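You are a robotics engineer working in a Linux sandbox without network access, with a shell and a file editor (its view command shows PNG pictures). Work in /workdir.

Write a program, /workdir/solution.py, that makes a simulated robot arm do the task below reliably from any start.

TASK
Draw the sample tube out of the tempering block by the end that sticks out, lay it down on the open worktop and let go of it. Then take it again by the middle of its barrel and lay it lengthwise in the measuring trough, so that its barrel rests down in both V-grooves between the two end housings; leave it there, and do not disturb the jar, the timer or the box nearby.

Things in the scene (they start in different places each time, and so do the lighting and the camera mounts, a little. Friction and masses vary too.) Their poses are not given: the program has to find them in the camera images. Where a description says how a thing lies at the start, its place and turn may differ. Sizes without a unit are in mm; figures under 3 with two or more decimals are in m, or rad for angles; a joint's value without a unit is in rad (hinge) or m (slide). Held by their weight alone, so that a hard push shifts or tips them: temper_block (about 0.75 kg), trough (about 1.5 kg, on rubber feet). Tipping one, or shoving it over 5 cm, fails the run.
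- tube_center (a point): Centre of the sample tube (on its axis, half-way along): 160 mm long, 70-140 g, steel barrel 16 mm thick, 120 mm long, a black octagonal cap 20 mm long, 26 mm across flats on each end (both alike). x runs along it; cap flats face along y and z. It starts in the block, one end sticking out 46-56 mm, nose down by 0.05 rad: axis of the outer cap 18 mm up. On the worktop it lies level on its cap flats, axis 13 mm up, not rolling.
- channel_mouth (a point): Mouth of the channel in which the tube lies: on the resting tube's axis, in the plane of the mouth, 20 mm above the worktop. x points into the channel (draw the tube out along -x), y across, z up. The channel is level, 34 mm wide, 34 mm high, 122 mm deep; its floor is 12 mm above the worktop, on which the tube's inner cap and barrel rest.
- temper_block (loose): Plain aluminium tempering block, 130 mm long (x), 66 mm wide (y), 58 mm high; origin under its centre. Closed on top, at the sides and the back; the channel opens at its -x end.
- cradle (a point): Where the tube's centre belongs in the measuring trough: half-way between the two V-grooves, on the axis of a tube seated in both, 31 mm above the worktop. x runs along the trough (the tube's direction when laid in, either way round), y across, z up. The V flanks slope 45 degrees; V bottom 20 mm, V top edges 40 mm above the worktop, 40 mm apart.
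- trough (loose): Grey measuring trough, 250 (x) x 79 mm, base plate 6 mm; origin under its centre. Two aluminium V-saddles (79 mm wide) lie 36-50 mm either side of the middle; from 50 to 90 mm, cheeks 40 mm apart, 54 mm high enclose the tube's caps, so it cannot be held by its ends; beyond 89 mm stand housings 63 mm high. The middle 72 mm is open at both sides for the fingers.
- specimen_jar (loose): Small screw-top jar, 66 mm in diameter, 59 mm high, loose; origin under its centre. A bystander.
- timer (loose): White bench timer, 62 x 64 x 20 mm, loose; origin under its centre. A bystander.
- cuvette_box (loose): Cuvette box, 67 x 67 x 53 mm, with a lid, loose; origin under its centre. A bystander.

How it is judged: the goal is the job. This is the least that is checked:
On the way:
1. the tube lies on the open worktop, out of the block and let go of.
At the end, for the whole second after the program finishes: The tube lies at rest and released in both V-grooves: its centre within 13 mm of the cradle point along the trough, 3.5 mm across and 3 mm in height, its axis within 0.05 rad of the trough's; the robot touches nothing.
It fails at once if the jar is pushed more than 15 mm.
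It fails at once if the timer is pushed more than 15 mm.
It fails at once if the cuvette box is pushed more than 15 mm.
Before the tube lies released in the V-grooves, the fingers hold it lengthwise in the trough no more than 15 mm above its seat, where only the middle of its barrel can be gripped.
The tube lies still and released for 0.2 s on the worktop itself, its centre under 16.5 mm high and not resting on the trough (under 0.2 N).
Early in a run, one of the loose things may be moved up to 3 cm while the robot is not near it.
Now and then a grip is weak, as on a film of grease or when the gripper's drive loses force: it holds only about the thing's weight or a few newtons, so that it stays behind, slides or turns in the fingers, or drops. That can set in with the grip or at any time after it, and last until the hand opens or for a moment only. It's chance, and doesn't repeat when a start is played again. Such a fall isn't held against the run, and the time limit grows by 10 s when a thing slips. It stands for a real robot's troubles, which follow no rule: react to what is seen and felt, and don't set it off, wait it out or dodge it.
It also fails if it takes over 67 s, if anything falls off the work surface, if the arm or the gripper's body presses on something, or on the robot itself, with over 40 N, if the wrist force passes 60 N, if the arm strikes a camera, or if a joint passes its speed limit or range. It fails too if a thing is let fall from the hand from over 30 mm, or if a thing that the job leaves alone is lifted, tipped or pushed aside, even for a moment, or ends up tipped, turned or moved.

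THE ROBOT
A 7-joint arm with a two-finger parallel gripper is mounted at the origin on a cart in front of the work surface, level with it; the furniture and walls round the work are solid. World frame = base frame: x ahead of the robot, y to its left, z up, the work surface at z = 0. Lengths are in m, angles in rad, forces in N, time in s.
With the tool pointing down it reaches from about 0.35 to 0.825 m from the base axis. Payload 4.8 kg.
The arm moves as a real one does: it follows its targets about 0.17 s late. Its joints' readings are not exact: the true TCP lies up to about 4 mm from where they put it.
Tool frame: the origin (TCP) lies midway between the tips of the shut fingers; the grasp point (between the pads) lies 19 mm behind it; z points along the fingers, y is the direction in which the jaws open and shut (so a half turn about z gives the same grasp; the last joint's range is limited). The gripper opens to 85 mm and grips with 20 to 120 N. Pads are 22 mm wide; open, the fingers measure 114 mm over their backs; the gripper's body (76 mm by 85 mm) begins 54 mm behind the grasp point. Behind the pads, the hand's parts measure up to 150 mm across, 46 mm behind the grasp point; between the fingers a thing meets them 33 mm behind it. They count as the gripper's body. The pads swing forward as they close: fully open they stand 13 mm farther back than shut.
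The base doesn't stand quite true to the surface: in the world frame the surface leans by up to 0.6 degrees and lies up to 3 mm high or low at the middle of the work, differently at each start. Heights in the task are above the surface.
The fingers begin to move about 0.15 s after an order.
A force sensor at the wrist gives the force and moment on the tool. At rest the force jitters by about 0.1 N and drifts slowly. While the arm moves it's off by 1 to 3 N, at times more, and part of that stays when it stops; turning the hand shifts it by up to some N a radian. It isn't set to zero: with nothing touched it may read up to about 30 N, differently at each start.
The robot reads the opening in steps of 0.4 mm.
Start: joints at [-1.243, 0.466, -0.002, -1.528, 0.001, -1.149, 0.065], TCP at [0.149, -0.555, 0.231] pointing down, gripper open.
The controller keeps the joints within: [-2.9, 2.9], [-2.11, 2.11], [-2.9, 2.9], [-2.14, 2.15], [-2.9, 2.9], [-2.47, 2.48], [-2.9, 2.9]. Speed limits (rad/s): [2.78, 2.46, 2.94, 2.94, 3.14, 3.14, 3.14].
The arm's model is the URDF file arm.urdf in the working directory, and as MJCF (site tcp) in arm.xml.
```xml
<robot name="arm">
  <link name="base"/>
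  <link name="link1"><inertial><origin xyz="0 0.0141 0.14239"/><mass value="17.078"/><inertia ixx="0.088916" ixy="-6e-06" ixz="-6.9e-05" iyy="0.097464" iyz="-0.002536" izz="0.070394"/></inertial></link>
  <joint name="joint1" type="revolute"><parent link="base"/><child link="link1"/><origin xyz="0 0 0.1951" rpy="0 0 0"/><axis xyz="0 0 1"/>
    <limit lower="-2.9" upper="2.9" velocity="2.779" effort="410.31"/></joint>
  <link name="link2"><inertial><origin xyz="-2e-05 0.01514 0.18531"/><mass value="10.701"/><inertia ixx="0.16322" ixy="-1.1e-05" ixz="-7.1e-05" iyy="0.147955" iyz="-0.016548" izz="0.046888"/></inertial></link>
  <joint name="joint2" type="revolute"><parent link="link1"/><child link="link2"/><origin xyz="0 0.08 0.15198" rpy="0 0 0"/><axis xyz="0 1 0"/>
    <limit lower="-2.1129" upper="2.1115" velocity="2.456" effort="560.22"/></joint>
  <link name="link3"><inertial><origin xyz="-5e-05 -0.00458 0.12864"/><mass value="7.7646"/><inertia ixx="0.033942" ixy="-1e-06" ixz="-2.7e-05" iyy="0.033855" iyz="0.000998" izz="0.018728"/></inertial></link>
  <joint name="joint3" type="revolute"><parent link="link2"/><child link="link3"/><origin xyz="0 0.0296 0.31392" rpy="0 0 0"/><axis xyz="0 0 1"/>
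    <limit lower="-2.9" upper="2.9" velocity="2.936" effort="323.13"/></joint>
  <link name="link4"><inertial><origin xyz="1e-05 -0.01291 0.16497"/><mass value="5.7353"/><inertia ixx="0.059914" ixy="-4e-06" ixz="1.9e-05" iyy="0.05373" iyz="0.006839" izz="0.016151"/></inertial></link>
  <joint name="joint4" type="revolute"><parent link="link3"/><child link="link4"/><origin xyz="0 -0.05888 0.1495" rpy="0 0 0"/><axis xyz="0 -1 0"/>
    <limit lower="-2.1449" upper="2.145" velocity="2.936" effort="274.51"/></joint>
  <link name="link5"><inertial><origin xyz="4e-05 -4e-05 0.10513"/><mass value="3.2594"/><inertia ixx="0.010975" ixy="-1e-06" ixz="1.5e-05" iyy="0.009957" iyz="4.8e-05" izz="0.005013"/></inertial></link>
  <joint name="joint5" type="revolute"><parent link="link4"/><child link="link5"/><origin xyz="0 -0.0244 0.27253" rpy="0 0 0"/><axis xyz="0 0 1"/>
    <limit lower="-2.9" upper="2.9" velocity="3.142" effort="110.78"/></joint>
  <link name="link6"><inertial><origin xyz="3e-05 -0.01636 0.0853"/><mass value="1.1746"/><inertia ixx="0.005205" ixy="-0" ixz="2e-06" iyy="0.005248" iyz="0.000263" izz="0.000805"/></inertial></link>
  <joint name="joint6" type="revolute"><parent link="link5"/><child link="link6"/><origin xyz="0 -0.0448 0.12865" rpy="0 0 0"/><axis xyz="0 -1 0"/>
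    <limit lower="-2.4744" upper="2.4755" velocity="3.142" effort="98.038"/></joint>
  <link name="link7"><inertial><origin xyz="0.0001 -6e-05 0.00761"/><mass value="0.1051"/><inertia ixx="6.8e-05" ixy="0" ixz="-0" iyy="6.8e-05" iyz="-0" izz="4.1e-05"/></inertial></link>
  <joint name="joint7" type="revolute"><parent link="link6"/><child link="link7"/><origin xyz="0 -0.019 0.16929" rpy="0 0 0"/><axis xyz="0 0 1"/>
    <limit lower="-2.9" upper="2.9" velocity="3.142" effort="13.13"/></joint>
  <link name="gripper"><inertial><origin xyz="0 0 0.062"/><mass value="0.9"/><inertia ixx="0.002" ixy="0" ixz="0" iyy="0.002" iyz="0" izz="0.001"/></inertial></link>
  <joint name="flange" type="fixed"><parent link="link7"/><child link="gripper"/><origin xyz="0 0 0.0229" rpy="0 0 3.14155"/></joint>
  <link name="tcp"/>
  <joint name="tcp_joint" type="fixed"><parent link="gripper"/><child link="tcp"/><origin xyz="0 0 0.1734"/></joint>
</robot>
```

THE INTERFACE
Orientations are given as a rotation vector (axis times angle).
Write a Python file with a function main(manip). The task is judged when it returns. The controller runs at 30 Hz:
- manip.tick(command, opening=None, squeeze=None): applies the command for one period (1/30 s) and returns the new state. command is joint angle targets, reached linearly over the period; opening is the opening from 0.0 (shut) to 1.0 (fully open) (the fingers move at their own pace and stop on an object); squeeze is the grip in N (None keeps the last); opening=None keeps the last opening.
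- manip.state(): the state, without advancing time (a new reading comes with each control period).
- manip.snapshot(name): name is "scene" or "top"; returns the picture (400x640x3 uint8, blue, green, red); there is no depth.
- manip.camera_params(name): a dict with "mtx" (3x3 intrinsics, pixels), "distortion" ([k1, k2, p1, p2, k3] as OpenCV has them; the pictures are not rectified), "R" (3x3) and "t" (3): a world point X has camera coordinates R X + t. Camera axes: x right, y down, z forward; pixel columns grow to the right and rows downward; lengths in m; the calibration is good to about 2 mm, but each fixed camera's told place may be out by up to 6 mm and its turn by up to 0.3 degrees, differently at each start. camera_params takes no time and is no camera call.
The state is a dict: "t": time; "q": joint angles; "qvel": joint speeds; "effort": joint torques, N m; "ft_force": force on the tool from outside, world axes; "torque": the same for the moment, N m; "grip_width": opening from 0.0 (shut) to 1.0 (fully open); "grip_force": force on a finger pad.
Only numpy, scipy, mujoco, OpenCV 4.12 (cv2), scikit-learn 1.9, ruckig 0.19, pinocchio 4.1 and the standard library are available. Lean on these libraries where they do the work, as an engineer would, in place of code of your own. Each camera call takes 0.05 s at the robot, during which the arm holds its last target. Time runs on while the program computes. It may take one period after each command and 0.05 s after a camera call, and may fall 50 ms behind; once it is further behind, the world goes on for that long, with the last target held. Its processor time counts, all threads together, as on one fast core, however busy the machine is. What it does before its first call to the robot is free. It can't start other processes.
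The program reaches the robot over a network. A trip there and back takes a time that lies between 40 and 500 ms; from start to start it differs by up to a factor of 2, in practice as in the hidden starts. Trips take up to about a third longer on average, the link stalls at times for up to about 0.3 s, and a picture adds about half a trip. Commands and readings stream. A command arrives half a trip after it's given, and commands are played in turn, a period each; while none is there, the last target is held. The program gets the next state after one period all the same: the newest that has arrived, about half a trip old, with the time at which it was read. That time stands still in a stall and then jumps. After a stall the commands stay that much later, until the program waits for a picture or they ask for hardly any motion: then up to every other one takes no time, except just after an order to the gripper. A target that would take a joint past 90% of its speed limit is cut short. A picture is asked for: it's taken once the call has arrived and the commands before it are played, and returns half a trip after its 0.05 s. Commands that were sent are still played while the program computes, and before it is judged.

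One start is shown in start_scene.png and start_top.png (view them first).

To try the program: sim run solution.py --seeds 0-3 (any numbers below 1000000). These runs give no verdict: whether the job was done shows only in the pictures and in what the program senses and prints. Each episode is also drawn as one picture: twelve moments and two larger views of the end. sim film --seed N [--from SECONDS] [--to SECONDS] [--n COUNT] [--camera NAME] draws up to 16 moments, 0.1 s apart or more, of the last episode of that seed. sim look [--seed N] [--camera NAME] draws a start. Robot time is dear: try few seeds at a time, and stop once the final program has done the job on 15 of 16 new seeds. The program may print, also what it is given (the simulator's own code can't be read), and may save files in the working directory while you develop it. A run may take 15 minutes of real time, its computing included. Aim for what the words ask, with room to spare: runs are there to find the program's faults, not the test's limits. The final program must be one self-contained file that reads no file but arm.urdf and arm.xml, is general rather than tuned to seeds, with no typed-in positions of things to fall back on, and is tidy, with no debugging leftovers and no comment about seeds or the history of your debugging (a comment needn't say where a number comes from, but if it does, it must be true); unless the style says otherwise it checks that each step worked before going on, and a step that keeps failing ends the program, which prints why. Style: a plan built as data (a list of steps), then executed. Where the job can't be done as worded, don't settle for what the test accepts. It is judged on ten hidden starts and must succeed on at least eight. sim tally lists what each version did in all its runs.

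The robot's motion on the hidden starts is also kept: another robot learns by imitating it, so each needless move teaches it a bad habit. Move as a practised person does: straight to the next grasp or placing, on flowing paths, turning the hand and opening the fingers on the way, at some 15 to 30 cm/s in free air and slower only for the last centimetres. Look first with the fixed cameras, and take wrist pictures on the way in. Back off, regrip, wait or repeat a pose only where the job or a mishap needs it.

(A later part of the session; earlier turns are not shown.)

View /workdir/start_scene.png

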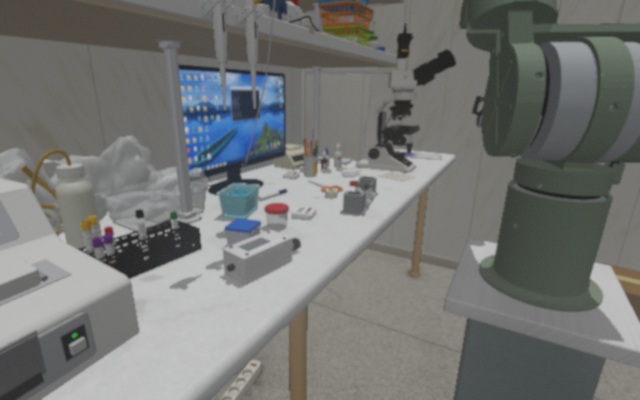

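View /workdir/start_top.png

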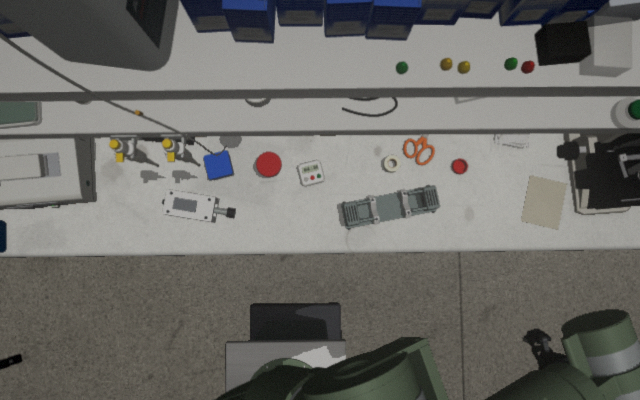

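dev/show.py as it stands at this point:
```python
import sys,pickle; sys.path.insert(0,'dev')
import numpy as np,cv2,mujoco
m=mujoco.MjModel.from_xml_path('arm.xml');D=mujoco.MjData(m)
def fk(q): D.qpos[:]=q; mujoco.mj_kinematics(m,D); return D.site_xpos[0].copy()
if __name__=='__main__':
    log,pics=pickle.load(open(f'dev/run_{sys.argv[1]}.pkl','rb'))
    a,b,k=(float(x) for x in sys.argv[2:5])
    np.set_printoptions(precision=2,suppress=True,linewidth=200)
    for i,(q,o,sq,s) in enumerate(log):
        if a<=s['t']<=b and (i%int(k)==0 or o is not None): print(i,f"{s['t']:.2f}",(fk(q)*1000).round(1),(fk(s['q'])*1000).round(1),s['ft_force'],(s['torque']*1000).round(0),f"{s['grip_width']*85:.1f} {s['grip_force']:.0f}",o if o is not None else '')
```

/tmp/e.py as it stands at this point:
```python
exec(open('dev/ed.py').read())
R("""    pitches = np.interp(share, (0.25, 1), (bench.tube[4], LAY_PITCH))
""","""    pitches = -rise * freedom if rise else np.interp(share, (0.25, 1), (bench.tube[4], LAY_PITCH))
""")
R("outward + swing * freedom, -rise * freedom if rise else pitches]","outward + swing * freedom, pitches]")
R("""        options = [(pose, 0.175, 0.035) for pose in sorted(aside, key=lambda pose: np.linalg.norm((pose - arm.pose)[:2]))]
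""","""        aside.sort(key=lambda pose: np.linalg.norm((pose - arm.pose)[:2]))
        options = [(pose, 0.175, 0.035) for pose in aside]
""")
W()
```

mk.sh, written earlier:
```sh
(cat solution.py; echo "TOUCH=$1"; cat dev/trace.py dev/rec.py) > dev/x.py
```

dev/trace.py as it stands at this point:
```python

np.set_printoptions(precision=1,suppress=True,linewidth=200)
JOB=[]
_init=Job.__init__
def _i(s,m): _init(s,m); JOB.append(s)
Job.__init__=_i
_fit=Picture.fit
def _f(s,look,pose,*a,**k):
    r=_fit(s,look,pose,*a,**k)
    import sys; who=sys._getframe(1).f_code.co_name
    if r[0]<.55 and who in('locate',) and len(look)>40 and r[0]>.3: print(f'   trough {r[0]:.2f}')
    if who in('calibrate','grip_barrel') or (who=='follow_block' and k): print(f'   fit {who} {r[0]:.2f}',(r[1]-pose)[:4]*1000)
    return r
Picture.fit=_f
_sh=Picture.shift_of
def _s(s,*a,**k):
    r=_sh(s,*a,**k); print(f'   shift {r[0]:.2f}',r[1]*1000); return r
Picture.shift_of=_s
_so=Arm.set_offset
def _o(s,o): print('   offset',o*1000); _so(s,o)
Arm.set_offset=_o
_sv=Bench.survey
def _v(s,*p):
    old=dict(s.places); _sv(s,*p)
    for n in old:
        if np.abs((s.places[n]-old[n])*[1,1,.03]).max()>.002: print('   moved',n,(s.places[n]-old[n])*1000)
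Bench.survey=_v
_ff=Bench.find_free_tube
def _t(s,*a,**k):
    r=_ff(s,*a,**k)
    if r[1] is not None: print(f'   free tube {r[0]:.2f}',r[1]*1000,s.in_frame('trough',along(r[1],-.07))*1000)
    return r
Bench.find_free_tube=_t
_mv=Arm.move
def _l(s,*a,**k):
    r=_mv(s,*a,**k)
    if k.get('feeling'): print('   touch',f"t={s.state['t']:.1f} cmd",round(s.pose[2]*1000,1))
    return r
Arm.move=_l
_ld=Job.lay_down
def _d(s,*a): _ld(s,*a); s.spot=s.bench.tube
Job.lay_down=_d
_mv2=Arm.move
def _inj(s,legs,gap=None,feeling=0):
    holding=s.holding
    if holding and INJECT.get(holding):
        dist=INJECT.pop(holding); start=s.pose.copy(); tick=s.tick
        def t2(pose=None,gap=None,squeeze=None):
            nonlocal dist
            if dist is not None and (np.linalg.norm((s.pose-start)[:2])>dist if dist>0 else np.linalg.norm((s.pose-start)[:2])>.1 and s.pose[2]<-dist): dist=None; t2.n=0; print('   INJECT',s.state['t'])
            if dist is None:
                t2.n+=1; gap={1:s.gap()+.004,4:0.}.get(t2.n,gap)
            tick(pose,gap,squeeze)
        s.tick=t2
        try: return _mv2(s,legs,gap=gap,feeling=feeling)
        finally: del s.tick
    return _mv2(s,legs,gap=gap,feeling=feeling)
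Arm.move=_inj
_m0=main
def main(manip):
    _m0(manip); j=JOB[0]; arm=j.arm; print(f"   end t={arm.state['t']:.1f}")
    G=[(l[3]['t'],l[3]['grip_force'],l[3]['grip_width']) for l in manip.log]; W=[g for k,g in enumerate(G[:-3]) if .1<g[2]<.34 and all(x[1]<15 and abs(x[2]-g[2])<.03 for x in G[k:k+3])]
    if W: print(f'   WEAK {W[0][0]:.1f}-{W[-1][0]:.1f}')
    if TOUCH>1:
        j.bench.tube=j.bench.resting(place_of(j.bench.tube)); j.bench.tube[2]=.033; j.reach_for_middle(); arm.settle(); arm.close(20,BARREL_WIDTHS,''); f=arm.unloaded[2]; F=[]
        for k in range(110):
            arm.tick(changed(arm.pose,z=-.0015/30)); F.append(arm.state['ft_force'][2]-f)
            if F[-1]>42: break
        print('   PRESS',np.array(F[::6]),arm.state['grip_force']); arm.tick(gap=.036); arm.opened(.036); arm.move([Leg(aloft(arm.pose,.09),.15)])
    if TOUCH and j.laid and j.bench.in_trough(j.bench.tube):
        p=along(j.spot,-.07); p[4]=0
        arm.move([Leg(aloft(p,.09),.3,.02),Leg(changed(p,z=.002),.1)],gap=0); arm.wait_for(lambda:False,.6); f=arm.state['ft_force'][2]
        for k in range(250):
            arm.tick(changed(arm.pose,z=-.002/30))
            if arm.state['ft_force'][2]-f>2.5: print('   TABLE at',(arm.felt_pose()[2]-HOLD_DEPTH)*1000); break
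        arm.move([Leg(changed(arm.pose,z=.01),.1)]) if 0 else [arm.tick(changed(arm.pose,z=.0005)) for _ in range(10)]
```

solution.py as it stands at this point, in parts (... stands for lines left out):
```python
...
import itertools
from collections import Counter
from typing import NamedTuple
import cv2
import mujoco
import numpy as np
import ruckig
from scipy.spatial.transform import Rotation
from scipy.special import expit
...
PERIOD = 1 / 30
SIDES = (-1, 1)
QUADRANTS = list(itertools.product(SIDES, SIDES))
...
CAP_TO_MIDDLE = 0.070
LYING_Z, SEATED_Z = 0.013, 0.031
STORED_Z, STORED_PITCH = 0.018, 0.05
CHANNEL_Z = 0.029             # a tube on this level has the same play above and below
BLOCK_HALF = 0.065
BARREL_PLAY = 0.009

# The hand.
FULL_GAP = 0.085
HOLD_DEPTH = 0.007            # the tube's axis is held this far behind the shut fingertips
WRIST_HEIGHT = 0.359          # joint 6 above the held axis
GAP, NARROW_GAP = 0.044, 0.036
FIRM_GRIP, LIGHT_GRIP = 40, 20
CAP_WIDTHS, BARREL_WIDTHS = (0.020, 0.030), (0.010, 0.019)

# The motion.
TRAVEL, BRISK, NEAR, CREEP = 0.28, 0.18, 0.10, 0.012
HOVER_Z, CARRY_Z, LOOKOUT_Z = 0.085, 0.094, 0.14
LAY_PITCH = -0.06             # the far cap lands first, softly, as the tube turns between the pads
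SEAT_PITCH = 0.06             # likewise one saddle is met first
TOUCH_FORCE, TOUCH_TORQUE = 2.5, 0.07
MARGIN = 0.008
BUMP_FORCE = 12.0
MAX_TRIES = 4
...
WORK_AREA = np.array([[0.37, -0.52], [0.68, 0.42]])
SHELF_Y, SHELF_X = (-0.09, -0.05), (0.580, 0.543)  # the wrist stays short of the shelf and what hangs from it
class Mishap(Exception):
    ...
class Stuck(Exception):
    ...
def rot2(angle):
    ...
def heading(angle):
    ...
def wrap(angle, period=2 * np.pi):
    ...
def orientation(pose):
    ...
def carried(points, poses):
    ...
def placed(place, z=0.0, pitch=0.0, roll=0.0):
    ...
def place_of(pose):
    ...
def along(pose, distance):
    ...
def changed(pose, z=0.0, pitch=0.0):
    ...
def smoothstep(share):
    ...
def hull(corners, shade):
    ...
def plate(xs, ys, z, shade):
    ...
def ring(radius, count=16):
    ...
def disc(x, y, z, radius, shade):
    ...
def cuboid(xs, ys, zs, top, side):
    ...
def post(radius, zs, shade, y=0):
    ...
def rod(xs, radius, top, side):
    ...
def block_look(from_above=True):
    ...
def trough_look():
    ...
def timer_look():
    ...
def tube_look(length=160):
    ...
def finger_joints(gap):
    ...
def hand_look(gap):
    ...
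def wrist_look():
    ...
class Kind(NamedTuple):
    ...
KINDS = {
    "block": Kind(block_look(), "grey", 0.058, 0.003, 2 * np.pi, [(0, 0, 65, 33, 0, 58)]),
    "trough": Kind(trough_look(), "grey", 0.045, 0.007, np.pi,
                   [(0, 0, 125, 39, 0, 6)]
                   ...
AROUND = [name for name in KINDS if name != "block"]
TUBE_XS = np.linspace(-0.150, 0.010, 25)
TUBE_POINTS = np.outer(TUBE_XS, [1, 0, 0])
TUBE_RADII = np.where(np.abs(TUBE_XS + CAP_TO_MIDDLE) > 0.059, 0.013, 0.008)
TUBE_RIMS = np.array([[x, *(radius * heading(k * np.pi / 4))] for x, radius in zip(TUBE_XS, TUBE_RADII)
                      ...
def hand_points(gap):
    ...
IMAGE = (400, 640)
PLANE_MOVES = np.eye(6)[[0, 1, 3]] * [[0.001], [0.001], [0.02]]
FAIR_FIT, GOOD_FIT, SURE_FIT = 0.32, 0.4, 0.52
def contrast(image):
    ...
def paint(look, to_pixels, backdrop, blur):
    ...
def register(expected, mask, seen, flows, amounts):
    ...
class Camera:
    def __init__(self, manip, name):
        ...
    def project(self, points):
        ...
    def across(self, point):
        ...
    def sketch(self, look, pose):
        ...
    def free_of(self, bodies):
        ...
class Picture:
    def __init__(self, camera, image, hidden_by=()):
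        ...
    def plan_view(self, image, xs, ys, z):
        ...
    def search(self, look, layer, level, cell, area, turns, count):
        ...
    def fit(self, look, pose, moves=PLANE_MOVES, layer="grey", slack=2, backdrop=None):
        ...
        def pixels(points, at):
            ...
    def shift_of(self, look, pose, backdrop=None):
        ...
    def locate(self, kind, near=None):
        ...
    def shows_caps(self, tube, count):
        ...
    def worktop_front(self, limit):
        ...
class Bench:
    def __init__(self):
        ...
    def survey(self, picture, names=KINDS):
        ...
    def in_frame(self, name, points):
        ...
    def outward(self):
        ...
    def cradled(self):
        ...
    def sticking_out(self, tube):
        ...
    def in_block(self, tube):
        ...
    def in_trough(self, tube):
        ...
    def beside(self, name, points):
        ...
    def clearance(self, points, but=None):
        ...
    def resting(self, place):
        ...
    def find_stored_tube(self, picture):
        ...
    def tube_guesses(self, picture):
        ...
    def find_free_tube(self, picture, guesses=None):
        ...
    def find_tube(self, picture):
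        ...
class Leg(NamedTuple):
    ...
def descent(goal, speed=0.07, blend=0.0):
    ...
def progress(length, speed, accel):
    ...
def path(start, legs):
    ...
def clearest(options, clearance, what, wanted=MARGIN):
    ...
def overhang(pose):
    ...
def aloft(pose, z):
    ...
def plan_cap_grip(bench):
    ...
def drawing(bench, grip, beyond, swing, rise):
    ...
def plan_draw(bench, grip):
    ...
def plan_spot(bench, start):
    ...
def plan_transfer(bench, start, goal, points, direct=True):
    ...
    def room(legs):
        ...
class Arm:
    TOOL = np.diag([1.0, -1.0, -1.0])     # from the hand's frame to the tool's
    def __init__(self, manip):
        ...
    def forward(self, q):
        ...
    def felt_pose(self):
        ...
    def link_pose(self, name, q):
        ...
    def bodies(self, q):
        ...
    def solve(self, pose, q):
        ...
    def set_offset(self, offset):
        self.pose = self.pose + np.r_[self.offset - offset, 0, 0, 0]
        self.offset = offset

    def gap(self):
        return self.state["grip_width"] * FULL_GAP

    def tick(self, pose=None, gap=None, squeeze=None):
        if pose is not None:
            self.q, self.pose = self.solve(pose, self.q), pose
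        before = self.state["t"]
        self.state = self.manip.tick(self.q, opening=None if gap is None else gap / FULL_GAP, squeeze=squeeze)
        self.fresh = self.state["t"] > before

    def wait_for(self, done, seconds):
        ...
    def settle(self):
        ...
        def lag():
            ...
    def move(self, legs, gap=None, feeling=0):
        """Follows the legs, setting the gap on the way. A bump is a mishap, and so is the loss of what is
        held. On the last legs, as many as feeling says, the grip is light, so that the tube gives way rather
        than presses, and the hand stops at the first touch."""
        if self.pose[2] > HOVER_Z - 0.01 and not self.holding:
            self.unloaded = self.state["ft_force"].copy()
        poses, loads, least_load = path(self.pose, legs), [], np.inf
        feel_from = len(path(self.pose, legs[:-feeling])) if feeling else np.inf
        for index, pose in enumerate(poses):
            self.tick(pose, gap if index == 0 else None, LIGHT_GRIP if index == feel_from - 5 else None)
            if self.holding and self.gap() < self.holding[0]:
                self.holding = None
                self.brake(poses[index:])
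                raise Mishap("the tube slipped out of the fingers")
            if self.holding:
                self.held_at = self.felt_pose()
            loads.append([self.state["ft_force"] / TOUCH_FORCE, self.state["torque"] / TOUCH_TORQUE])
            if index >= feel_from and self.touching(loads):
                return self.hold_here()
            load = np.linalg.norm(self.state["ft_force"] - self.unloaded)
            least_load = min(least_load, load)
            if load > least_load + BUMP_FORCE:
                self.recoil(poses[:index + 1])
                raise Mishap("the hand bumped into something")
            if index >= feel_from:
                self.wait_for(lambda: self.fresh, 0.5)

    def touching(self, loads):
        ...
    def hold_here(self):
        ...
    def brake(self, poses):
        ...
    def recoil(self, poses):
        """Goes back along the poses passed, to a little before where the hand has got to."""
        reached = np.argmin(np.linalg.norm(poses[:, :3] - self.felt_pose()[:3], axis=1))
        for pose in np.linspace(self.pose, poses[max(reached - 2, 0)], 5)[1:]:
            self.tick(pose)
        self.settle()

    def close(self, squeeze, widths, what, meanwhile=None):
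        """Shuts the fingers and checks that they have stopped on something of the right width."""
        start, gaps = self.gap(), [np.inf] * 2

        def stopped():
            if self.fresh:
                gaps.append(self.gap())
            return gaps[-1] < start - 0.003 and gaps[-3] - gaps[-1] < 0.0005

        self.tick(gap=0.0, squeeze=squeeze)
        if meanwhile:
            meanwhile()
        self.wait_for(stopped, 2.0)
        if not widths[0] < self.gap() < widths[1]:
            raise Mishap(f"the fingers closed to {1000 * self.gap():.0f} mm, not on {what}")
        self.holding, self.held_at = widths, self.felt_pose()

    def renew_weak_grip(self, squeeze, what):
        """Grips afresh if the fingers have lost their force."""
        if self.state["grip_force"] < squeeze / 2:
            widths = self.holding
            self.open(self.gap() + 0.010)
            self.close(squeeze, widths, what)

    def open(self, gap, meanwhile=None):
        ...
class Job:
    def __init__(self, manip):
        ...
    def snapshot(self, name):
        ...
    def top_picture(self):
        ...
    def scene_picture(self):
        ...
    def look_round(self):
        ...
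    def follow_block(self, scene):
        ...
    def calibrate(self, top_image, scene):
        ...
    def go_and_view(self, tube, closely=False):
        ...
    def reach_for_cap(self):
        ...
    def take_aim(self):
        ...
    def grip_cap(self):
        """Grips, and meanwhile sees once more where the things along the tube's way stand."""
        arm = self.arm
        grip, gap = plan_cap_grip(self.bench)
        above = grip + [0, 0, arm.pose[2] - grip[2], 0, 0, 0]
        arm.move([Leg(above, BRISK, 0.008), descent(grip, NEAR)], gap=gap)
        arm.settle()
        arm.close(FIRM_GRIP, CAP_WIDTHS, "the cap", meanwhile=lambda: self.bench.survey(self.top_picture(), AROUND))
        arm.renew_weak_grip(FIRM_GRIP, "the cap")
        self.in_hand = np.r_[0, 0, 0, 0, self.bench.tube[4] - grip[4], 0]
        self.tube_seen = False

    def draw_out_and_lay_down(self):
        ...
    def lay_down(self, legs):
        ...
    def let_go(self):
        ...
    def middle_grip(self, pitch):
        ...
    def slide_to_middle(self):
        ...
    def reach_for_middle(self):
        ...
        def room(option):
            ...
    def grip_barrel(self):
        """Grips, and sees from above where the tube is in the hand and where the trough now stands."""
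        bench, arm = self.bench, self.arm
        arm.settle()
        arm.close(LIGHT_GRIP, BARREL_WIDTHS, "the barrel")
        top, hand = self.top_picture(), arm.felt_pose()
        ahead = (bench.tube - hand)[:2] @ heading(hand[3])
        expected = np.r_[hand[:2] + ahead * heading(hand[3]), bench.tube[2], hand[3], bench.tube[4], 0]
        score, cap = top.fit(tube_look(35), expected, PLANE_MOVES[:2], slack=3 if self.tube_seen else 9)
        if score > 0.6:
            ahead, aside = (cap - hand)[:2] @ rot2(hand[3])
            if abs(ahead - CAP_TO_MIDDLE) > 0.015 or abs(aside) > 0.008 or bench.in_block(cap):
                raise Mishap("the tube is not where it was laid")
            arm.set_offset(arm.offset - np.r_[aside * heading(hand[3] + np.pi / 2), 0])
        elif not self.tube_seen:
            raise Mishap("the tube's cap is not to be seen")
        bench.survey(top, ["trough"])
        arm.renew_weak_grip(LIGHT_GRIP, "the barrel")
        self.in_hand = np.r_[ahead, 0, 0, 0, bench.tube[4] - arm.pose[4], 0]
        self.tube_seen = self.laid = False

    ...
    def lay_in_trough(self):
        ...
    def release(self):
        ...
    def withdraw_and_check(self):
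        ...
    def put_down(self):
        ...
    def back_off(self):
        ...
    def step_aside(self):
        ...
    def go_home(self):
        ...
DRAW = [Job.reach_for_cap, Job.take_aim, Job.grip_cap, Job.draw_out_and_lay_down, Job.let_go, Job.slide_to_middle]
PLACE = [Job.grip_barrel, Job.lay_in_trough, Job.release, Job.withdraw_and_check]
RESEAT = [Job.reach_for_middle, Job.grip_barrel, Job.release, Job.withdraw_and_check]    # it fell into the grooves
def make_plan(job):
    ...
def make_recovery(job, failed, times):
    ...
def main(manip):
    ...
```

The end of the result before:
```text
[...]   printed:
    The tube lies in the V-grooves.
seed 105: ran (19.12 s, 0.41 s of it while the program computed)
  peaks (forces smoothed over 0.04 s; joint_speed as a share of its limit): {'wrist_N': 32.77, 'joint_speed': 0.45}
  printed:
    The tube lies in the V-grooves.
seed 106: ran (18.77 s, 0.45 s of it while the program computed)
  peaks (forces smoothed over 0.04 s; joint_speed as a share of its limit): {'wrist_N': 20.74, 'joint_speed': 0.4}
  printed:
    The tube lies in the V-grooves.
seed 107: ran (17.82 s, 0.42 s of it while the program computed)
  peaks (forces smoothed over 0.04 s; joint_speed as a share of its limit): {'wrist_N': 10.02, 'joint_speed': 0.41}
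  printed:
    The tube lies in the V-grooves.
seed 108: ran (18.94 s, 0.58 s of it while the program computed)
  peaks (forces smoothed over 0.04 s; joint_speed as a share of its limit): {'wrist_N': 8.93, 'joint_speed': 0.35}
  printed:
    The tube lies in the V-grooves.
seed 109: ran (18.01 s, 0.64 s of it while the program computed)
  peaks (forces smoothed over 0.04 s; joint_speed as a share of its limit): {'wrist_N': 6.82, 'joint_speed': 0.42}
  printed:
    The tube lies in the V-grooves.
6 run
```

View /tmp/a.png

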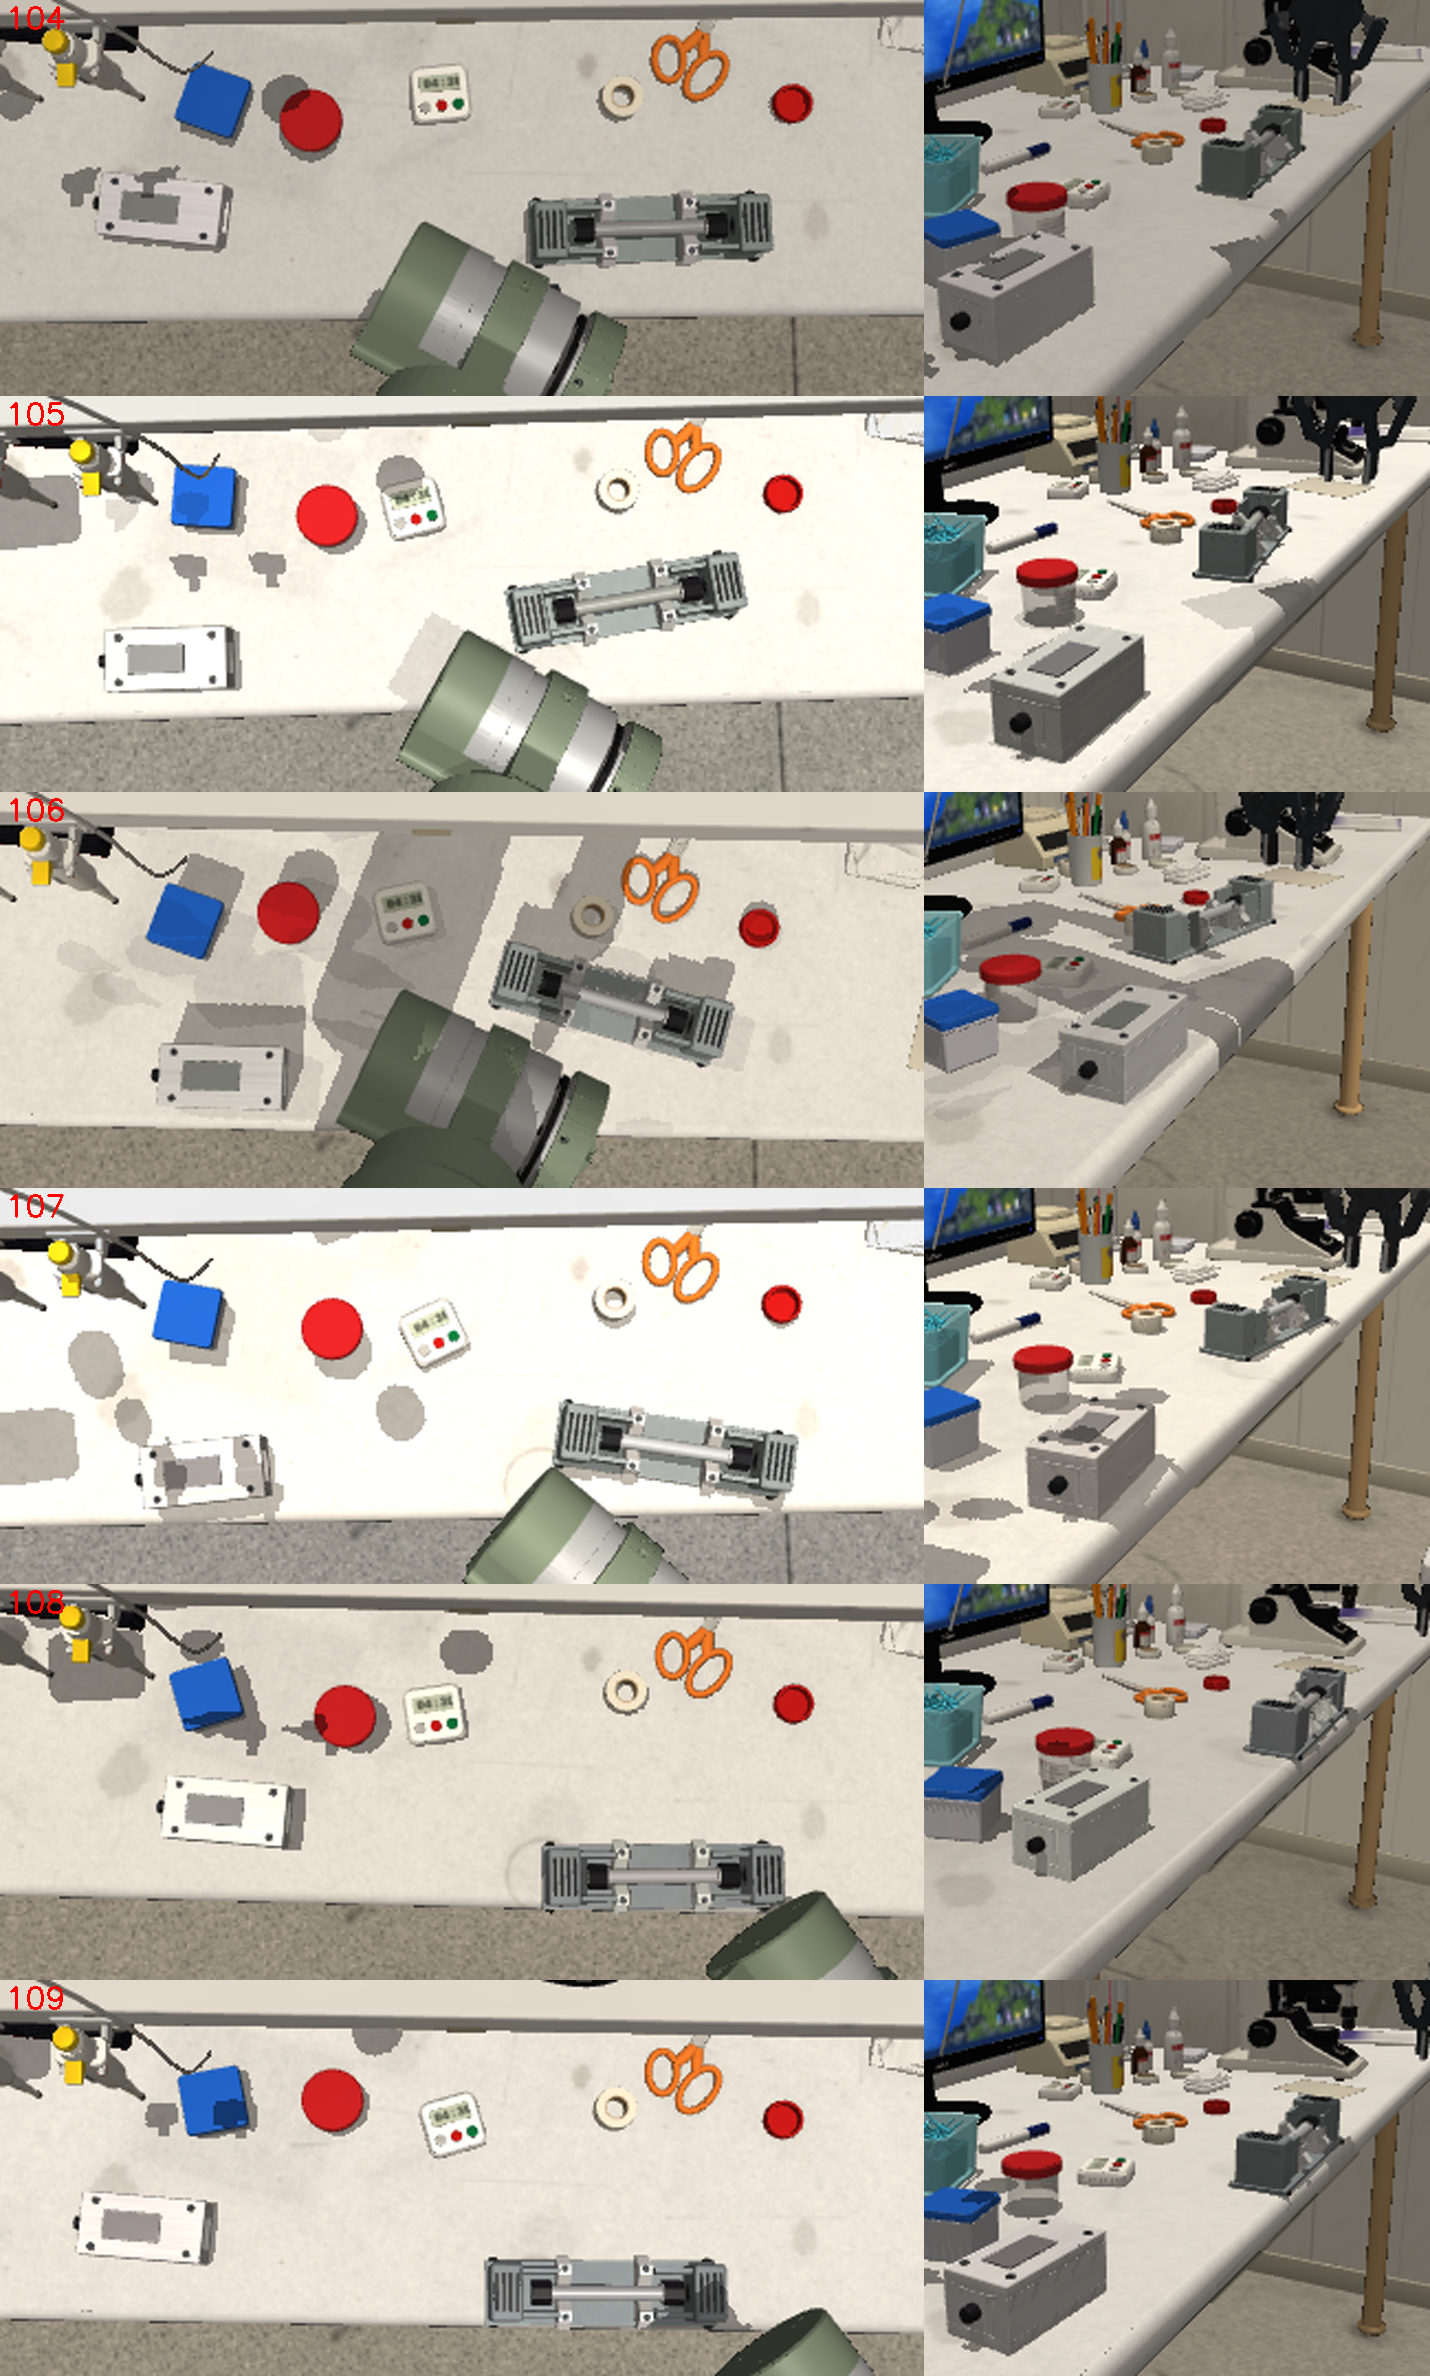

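```bash
cd /workdir && sh dev/mk.sh 0 && sim run dev/x.py --seeds 105; python - <<'E'
import pickle,numpy as np
log,_=pickle.load(open('/workdir/dev/run_17.pkl','rb'))
F=np.array([l[3]['ft_force'] for l in log]); d=np.linalg.norm(F-np.median(F,0),axis=1); t=log[d.argmax()][3]['t']; print(t,d.max())
import os; os.system(f'cd /workdir; python dev/show.py 17 {t-1.2} {t+.4} 1')
E
```

```text
seed 105: ran (19.37 s, 0.37 s of it while the program computed)
  peaks (forces smoothed over 0.04 s; joint_speed as a share of its limit): {'wrist_N': 5.66, 'joint_speed': 0.45}
  printed:
       shift 0.84 [11.4 10.6]
       fit calibrate 0.63 [5.6 9.7 0.  0. ]
       shift 0.84 [-2.1  7.5]
       offset [ -6.4 -10.4   0.8]
       moved trough [11.  23.2 -0.1]
       touch t=9.1 cmd 19.2
       fit grip_barrel 0.92 [ 0.1 -0.4  0.   0. ]
       offset [ -6.4 -10.4   0.8]
       touch t=15.3 cmd 34.2
       free tube 0.79 [  510.9  -354.7    31.  -1435.1     0.      0. ] [-4.   0.7]
    The tube lies in the V-grooves.
       end t=18.0
    saved 17
seed 105 drawn, picture: /workdir/pics/film_29_105.png
1 run
262 9.88 [446.7  19.2   8.9] [446.8 -17.1  12.8] [5.23 1.6  5.9 ] [-251.  254.  125.] 44.2 0 
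263 9.92 [446.7  24.5   8.4] [446.7 -13.   12.7] [5.45 0.35 5.51] [-246.  252.  117.] 44.2 0 
264 9.95 [446.7  29.2   8. ] [446.6  -8.1  12.6] [4.91 1.   6.55] [-231.  243.  120.] 44.2 0 
265 9.98 [446.7  33.2   7.6] [446.5  -2.5  12.3] [5.7  2.59 6.6 ] [-234.  250.  122.] 44.2 0 
266 10.02 [446.7  36.4   7.4] [446.2   3.4  12. ] [6.27 1.73 5.18] [-197.  256.  121.] 44.2 0 
267 10.05 [446.7  38.8   7.2] [446.    9.3  11.7] [5.98 2.51 5.21] [-191.  255.  126.] 44.2 0 
268 10.08 [446.7  40.5   7. ] [445.9  15.   11.5] [5.37 1.72 5.97] [-183.  248.  114.] 44.2 0 
269 10.12 [446.7  41.4   6.9] [445.7  20.3  11.2] [4.98 3.12 6.93] [-170.  249.  125.] 44.2 0 
270 10.14 [446.7  41.9   6.9] [445.5  24.   11. ] [5.08 2.83 5.74] [-160.  249.  117.] 44.2 0 
271 10.18 [446.7  42.1   6.9] [445.1  29.5  10.5] [4.62 2.73 5.63] [-159.  248.  116.] 44.2 0 
272 10.22 [446.7  42.1   6.9] [444.7  33.1  10.2] [4.46 3.32 5.58] [-157.  256.  128.] 44.2 0 
273 10.25 [446.7  42.1   6.9] [444.4  36.    9.7] [4.3  3.04 5.5 ] [-158.  255.  120.] 44.2 0 
274 10.28 [446.7  42.1   6.9] [444.   38.    9.3] [5.31 2.99 6.3 ] [-159.  251.  118.] 44.2 0 
275 10.32 [446.7  42.1   6.9] [443.7  39.4   8.8] [5.13 2.86 6.29] [-163.  249.  128.] 44.2 0 
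276 10.35 [446.7  42.1   6.9] [443.3  40.2   8.2] [4.77 2.92 6.16] [-172.  238.  127.] 44.2 0 
277 10.38 [446.7  42.1   6.9] [442.9  40.5   7.7] [4.38 2.94 5.48] [-184.  246.  119.] 44.2 0 
278 10.42 [446.7  42.1   6.9] [442.6  40.5   7.2] [4.85 2.93 5.7 ] [-204.  245.  123.] 44.2 0 
279 10.44 [446.7  42.1   6.9] [442.4  40.5   6.8] [4.55 2.86 5.73] [-208.  270.  125.] 44.2 0 
280 10.48 [446.7  42.1   6.9] [442.4  40.4   6.5] [4.29 2.5  5.94] [-206.  267.  122.] 44.2 0 
281 10.52 [446.7  42.1   6.9] [442.8  40.5   6.3] [4.61 2.44 6.18] [-204.  263.  118.] 44.2 0 
282 10.55 [446.7  42.1   6.9] [443.4  40.7   6.2] [5.17 2.73 6.1 ] [-202.  247.  124.] 44.2 0 
283 10.58 [446.7  42.1   6.9] [444.   40.9   6.3] [4.92 2.69 6.34] [-201.  242.  116.] 44.2 0 
284 10.62 [446.7  42.1   6.9] [444.6  41.1   6.3] [4.63 2.39 5.58] [-199.  238.  114.] 44.2 0 
285 10.65 [446.7  42.1   6.9] [445.1  41.3   6.4] [4.58 1.98 5.15] [-192.  235.  118.] 44.2 0 
286 10.68 [446.7  42.1   6.9] [445.5  41.5   6.5] [4.55 2.99 5.66] [-204.  235.  115.] 44.2 0 0.0
287 10.72 [446.7  42.1   6.9] [445.7  41.6   6.5] [4.67 2.84 5.53] [-200.  232.  121.] 44.2 0 
288 10.75 [446.7  42.1   6.9] [445.9  41.7   6.6] [4.66 2.47 5.61] [-200.  244.  120.] 44.2 0 
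289 10.78 [446.7  42.1   6.9] [446.   41.7   6.6] [4.71 2.4  5.54] [-198.  247.  113.] 44.2 0 
290 10.82 [446.7  42.1   6.9] [446.   41.8   6.6] [4.83 2.39 5.52] [-209.  247.  123.] 44.2 0 
291 10.85 [446.7  42.1   6.9] [446.   41.8   6.6] [4.82 2.33 5.54] [-203.  244.  119.] 44.2 0 
292 10.88 [446.7  42.1   6.9] [446.1  41.8   6.6] [4.9  2.57 5.65] [-204.  240.  111.] 42.7 0 
293 10.92 [446.7  42.1   6.9] [446.2  41.8   6.6] [4.79 2.36 5.46] [-197.  237.  124.] 36.8 0 
294 10.95 [446.7  42.1   6.9] [446.2  41.8   6.6] [4.69 2.49 5.57] [-199.  242.  112.] 31.9 0 
295 10.97 [446.7  42.1   6.9] [446.3  41.9   6.6] [4.63 2.4  5.58] [-199.  242.  120.] 28.2 0 
296 11.02 [446.7  42.1   6.9] [446.3  41.9   6.7] [4.5  2.55 5.66] [-198.  246.  117.] 21.9 0 
297 11.05 [446.7  42.1   6.9] [446.4  41.9   6.7] [6.56 2.47 5.78] [-239. -193.  178.] 17.1 1 
298 11.08 [446.7  42.1   6.9] [446.5  41.9   6.7] [ 3.51  3.28 12.69] [-204.  488.  132.] 14.9 22 
299 11.11 [446.7  42.1   6.9] [446.5  41.9   6.7] [ 3.43  3.75 11.97] [-106.  525.  129.] 14.9 22 
300 11.12 [446.7  42.1   6.9] [446.5  41.9   6.7] [ 3.47  3.37 10.95] [-173.  482.  132.] 14.9 22 
11.0833 7.0728343158306535
```

```bash
cd /workdir && python - <<'E'
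import pickle,numpy as np
for k in (17,16,14,10,5,4):
    log,_=pickle.load(open(f'dev/run_{k}.pkl','rb'))
    for i,l in enumerate(log):
        if l[2] is not None: print(k,i,round(l[3]['t'],2),l[1],l[2],[int(x[3]['grip_force']) for x in log[i:i+45:3]])
E
python dev/show.py 17 7.9 9.7 1
```

```text
17 152 5.93 0.0 40 [0, 0, 42, 42, 42, 42, 42, 42, 42, 41, 41, 41, 41, 41, 41]
17 217 8.24 None 20 [41, 41, 41, 41, 41, 41, 41, 41, 41, 41, 0, 0, 0, 0, 0]
17 286 10.68 0.0 20 [0, 0, 0, 0, 22, 22, 22, 22, 21, 21, 21, 21, 21, 21, 21]
17 356 13.4 None 20 [21, 21, 21, 21, 21, 21, 21, 21, 21, 21, 21, 21, 21, 21, 21]
16 133 5.29 0.0 40 [0, 0, 0, 0, 42, 42, 42, 42, 42, 42, 42, 42, 41, 41, 41]
16 201 7.56 None 20 [41, 41, 41, 41, 41, 41, 41, 42, 0, 0, 0, 0, 0, 0, 0]
16 260 9.67 0.0 20 [0, 0, 0, 0, 22, 22, 22, 22, 21, 21, 21, 21, 21, 21, 21]
16 323 11.91 None 20 [21, 21, 21, 21, 21, 21, 0, 0, 0, 0, 0, 0, 0, 0, 0]
16 474 17.51 0.0 20 [0, 0, 0, 0, 22, 22, 22, 22, 22, 22, 22, 22, 22, 0, 0]
16 499 18.49 None 20 [22, 22, 22, 22, 22, 0, 0, 0, 0, 0, 0, 0, 0, 0, 0]
14 153 5.87 0.0 40 [0, 0, 0, 32, 41, 41, 41, 41, 41, 41, 41, 41, 41, 41, 41]
14 352 13.12 0.0 40 [0, 0, 0, 34, 40, 40, 40, 39, 39, 39, 39, 39, 39, 39, 39]
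14 394 14.53 None 20 [39, 39, 39, 39, 39, 39, 0, 0, 0, 0, 0, 0, 0, 0, 0]
14 446 16.38 0.0 20 [0, 0, 0, 0, 22, 21, 21, 21, 21, 21, 21, 21, 21, 0, 0]
14 631 23.0 0.0 20 [0, 0, 0, 0, 22, 22, 22, 22, 21, 21, 21, 21, 21, 21, 21]
14 694 25.22 None 20 [21, 21, 21, 21, 21, 21, 21, 21, 21, 21, 21, 21, 21, 21, 21]
10 146 5.72 0.0 40 [0, 0, 0, 32, 41, 41, 41, 41, 41, 41, 41, 41, 41, 41, 41]
10 251 9.22 None 20 [41, 41, 41, 41, 41, 41, 41, 41, 0, 0, 0, 0, 0, 0, 0]
10 313 11.41 0.0 20 [0, 0, 0, 0, 22, 22, 22, 22, 21, 21, 21, 16, 24, 24, 24]
10 393 14.19 None 20 [24, 24, 24, 24, 24, 24, 24, 24, 24, 24, 24, 24, 25, 25, 0]
5 141 5.52 0.0 40 [0, 0, 0, 0, 41, 41, 42, 42, 42, 42, 41, 41, 41, 41, 41]
5 212 7.88 None 20 [41, 41, 41, 41, 41, 41, 41, 41, 41, 0, 0, 0, 0, 0, 0]
5 274 10.08 0.0 20 [0, 0, 0, 0, 22, 22, 22, 22, 21, 21, 21, 21, 21, 21, 21]
5 341 12.47 None 20 [21, 21, 21, 21, 21, 21, 21, 21, 21, 21, 21, 21, 21, 21, 21]
5 527 18.93 0.0 20 [0, 0, 0, 0, 22, 22, 22, 22, 22, 22, 23, 23, 23, 24, 24]
4 135 5.4 0.0 40 [0, 0, 0, 0, 42, 42, 42, 42, 42, 42, 42, 42, 42, 42, 42]
4 274 10.2 0.0 20 [0, 0, 0, 0, 22, 22, 22, 22, 21, 21, 21, 21, 21, 21, 21]
207 7.91 [446.6 -27.9  29.4] [446.7 -20.8  30.1] [5.93 3.07 4.7 ] [-292.  253.  125.] 24.5 42 
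208 7.94 [446.6 -27.9  28.5] [446.7 -23.   30.5] [5.15 2.53 5.25] [-292.  239.  118.] 24.5 42 
209 7.97 [446.6 -27.9  27.4] [446.7 -24.4  30.7] [5.44 1.65 4.93] [-286.  237.  113.] 24.5 42 
210 8.00 [446.6 -27.9  26.2] [446.6 -25.7  30.9] [5.39 2.21 5.  ] [-286.  245.  114.] 24.5 42 
211 8.04 [446.6 -27.9  25. ] [446.5 -26.8  31. ] [5.12 2.39 5.21] [-275.  247.  116.] 24.5 42 
212 8.07 [446.6 -27.9  23.8] [446.5 -27.3  31.1] [4.81 2.27 5.04] [-268.  243.  117.] 24.5 42 
213 8.10 [446.6 -27.9  22.7] [446.4 -27.4  31.1] [4.78 2.58 4.59] [-251.  245.  113.] 24.5 42 
214 8.14 [446.6 -27.9  21.6] [446.3 -27.7  31. ] [4.57 2.45 4.85] [-248.  263.  114.] 24.5 42 
215 8.18 [446.6 -27.9  20.8] [446.6 -27.9  30.7] [4.86 1.92 5.09] [-254.  269.  113.] 24.5 42 
216 8.21 [446.6 -27.9  20.1] [447.2 -28.   30.1] [5.14 1.96 4.85] [-249.  235.  110.] 24.5 42 
217 8.24 [446.6 -27.9  19.6] [447.7 -28.2  29.2] [5.28 2.63 4.37] [-239.  220.  118.] 24.5 42 
218 8.28 [446.6 -27.9  19.2] [447.9 -28.4  27.9] [4.92 2.57 4.14] [-249.  237.  124.] 24.5 42 
219 8.31 [446.6 -27.9  18.8] [447.7 -28.7  26.5] [3.74 2.81 4.58] [-245.  248.  113.] 24.5 42 
220 8.34 [446.6 -27.9  18.4] [447.4 -29.   24.9] [4.56 2.53 3.79] [-253.  245.  124.] 24.5 42 
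221 8.38 [446.6 -27.9  18. ] [446.9 -29.3  23.3] [5.04 2.17 4.5 ] [-248.  245.  117.] 24.5 42 
222 8.41 [446.6 -27.9  17.6] [446.4 -29.6  21.7] [4.71 2.59 4.7 ] [-251.  251.  119.] 24.5 42 
223 8.44 [446.6 -27.9  17.2] [445.9 -29.8  20.3] [4.2  1.88 4.13] [-246.  256.  118.] 24.5 42 
224 8.47 [446.6 -27.9  16.8] [445.6 -29.9  19.4] [4.94 2.59 4.25] [-249.  261.  117.] 24.5 42 
225 8.51 [446.6 -27.9  16.4] [445.3 -30.1  18.2] [4.94 2.34 4.04] [-249.  254.  118.] 24.5 42 
226 8.54 [446.6 -27.9  16. ] [445.2 -30.1  17.5] [4.99 2.56 4.67] [-232.  254.  121.] 24.5 42 
227 8.57 [446.6 -27.9  15.6] [445.3 -30.1  17.2] [4.82 2.52 4.77] [-224.  266.  123.] 24.5 42 
228 8.61 [446.6 -27.9  15.2] [445.5 -30.   16.8] [4.83 2.27 5.  ] [-203.  263.  137.] 24.5 42 
229 8.64 [446.6 -27.9  14.8] [445.8 -29.8  16.7] [4.5  2.49 5.59] [-192.  272.  141.] 24.5 42 
230 8.68 [446.6 -27.9  14.4] [446.1 -29.6  16.6] [4.63 2.29 5.63] [-193.  265.  134.] 24.5 42 
231 8.71 [446.6 -27.9  14. ] [446.5 -29.4  16.6] [4.2  2.24 5.58] [-185.  267.  133.] 24.5 42 
232 8.73 [446.6 -27.9  13.6] [446.7 -29.2  16.5] [4.37 2.09 5.33] [-186.  263.  130.] 24.5 42 
233 8.77 [446.6 -27.9  13.2] [447.1 -29.   16.5] [4.51 1.81 5.66] [-179.  260.  132.] 24.5 42 
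234 8.81 [446.6 -27.9  12.8] [447.3 -28.8  16.3] [4.68 2.14 5.98] [-174.  267.  132.] 24.5 42 
235 8.84 [446.6 -27.9  12.4] [447.5 -28.7  16. ] [4.74 2.65 5.84] [-175.  262.  129.] 24.5 42 
236 8.88 [446.6 -27.9  12. ] [447.6 -28.6  15.7] [4.92 2.48 6.34] [-184.  252.  127.] 24.5 42 
237 8.91 [446.6 -27.9  11.6] [447.6 -28.4  15.2] [4.82 2.73 6.21] [-160.  253.  124.] 24.5 42 
238 8.94 [446.6 -27.9  11.2] [447.4 -28.3  14.7] [4.98 2.31 6.44] [-139.  253.  117.] 24.5 42 
239 8.97 [446.6 -27.9  10.8] [447.3 -28.2  14.1] [5.24 2.6  6.81] [-117.  232.  105.] 24.5 42 
240 9.01 [446.6 -27.9  10.4] [447.2 -28.1  13.6] [5.05 2.37 6.59] [-84. 215. 103.] 24.5 42 
241 9.04 [446.6 -27.9  10.1] [447.1 -28.1  13. ] [5.36 1.87 7.04] [-54. 201.  92.] 24.5 42 
242 9.07 [446.6 -27.9  13. ] [447.  -28.1  12.5] [5.4  1.7  7.57] [-35. 187.  86.] 24.5 42 
243 9.10 [446.6 -27.9  13. ] [447.  -28.1  12.1] [5.29 1.68 7.63] [-10. 158.  68.] 24.5 42 0.5176470588235293
244 9.28 [446.6 -27.9  13. ] [446.5 -28.1  10.8] [4.42 2.33 8.15] [108. 292. 147.] 24.5 42 
245 9.32 [446.6 -27.9  13. ] [446.5 -28.1  10.8] [4.91 2.61 5.76] [-205.  240.  122.] 28.2 0 
246 9.35 [446.6 -27.9  13. ] [446.5 -28.1  10.8] [4.77 2.69 5.85] [-206.  258.  119.] 33.0 0 
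247 9.38 [446.6 -27.9  13. ] [446.5 -28.1  10.8] [4.96 2.53 5.89] [-210.  245.  122.] 37.9 0 
248 9.42 [446.6 -27.9  13. ] [446.5 -28.1  10.8] [4.87 2.72 5.82] [-207.  247.  118.] 42.7 0 
249 9.45 [446.6 -27.9  13. ] [446.5 -28.1  10.8] [4.89 2.67 5.61] [-213.  250.  114.] 43.8 0 
250 9.48 [446.6 -27.7  13. ] [446.5 -28.1  10.8] [4.88 2.64 5.6 ] [-208.  253.  118.] 43.8 0 
251 9.52 [446.6 -27.1  12.9] [446.6 -28.1  10.9] [4.97 2.35 5.58] [-202.  254.  119.] 44.2 0 
252 9.55 [446.6 -26.   12.8] [446.8 -28.1  11.1] [4.71 2.58 5.62] [-205.  258.  116.] 44.2 0 
253 9.58 [446.6 -24.2  12.7] [447.  -28.   11.4] [5.05 2.64 5.3 ] [-197.  229.  121.] 44.2 0 
254 9.62 [446.6 -21.6  12.5] [446.9 -28.   11.7] [4.73 2.55 5.33] [-206.  255.  118.] 44.2 0 
255 9.65 [446.6 -18.2  12.2] [446.8 -28.1  12. ] [4.5  2.07 5.33] [-220.  259.  114.] 44.2 0 
256 9.68 [446.6 -14.   11.8] [446.8 -27.9  12.2] [5.21 2.46 5.6 ] [-223.  248.  121.] 44.2 0
```

```bash
cd /workdir && cp solution.py dev/sol_v7.py && cat > /tmp/e.py <<'E'
exec(open('dev/ed.py').read())
R("FIRM_GRIP, LIGHT_GRIP = 40, 20\n","GRIP = 20                     # so light that the tube slides between the pads rather than presses hard\n")
R("""        held. On the last legs, as many as feeling says, the grip is light, so that the tube gives way rather
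        than presses, and the hand stops at the first touch.\"\"\"""","""        held. On the last legs, as many as feeling says, the hand stops at the first touch.\"\"\"""")
R("self.tick(pose, gap if index == 0 else None, LIGHT_GRIP if index == feel_from - 5 else None)","self.tick(pose, gap if index == 0 else None)")
R("def tick(self, pose=None, gap=None, squeeze=None):","def tick(self, pose=None, gap=None):")
R("gap / FULL_GAP, squeeze=squeeze)","gap / FULL_GAP, squeeze=GRIP)")
R("def close(self, squeeze, widths, what,","def close(self, widths, what,")
R("self.tick(gap=0.0, squeeze=squeeze)","self.tick(gap=0.0)")
R("def renew_weak_grip(self, squeeze, what):","def renew_weak_grip(self, what):")
R("< squeeze / 2","< GRIP / 2")
R("self.close(squeeze, widths, what)","self.close(widths, what)")
R("(FIRM_GRIP, ","("); R("(LIGHT_GRIP, ","(")
W()
t=open('dev/t10.py').read().replace("close(20,","close("); open('dev/t10.py','w').write(t)
t=open('dev/trace.py').read().replace("tick(pose,gap,squeeze)","tick(pose,gap)")
t=t.replace("_m0=main","""if INJECT.get('hard'):
    _tc=Arm.touching
    Arm.touching=lambda s,loads: _tc(s,loads) if s.holding!=CAP_WIDTHS else np.linalg.norm(np.array(loads)[-1,0]-np.median(np.array(loads)[-14:-4,0],axis=0))*TOUCH_FORCE>6
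    _de=descent
    def descent(goal,speed=.07,blend=0.): return _de(changed(goal,z=-.01) if speed==CREEP and goal[2]<.02 else goal,speed,blend)
_m0=main""")
open('dev/trace.py','w').write(t)
E
python /tmp/e.py; grep -n "squeeze\|GRIP" solution.py; sh dev/mk.sh 0 "{'hard':1}" && sim run dev/x.py --seeds 7,106
```

```text
42:GRIP = 20                     # so light that the tube slides between the pads rather than presses hard
802:        self.state = self.manip.tick(self.q, opening=None if gap is None else gap / FULL_GAP, squeeze=GRIP)
891:        if self.state["grip_force"] < GRIP / 2:
seed 7: ran (22.37 s, 0.53 s of it while the program computed)
  peaks (forces smoothed over 0.04 s; joint_speed as a share of its limit): {'wrist_N': 50.25, 'joint_speed': 0.41}
  printed:
       shift 0.76 [ 3.8 -1.3]
       fit calibrate 0.62 [-0.3  1.4  0.   0. ]
       shift 0.80 [ 1.1 -2.6]
       offset [-0.2 -1.8  0.8]
       moved trough [-14.   -7.4   1.2]
       touch t=12.7 cmd 12.2
       fit grip_barrel 0.91 [ 4.1 -0.4  0.   0. ]
       offset [-3.8 -0.2  0.8]
       touch t=18.4 cmd 33.6
       free tube 0.78 [  473.8  -425.7    31.  -1702.6     0.      0. ] [-0.5  0.7]
    The tube lies in the V-grooves.
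       end t=20.9
    saved 19
seed 106: ran (19.25 s, 0.42 s of it while the program computed)
  peaks (forces smoothed over 0.04 s; joint_speed as a share of its limit): {'wrist_N': 49.89, 'joint_speed': 0.4}
  printed:
       shift 0.80 [-4.9  2.5]
       fit calibrate 0.66 [-0.9 -2.8  0.   0. ]
       shift 0.78 [-3.8  4.9]
       offset [ 0.6  2.7 -1.5]
       moved trough [24.9 -8.7  3.2]
       touch t=9.5 cmd 13.1
       fit grip_barrel 0.93 [ 0.3 -0.7  0.   0. ]
       offset [ 0.3  2.7 -1.5]
       touch t=15.2 cmd 33.3
       free tube 0.74 [  501.6  -380.3    31.  -1841.7     0.      0. ] [-1.4  1.2]
    The tube lies in the V-grooves.
       end t=17.8
    saved 18
seed 7 drawn, picture: /workdir/pics/film_31_7.png
seed 106 drawn, picture: /workdir/pics/film_31_106.png
2 run
```

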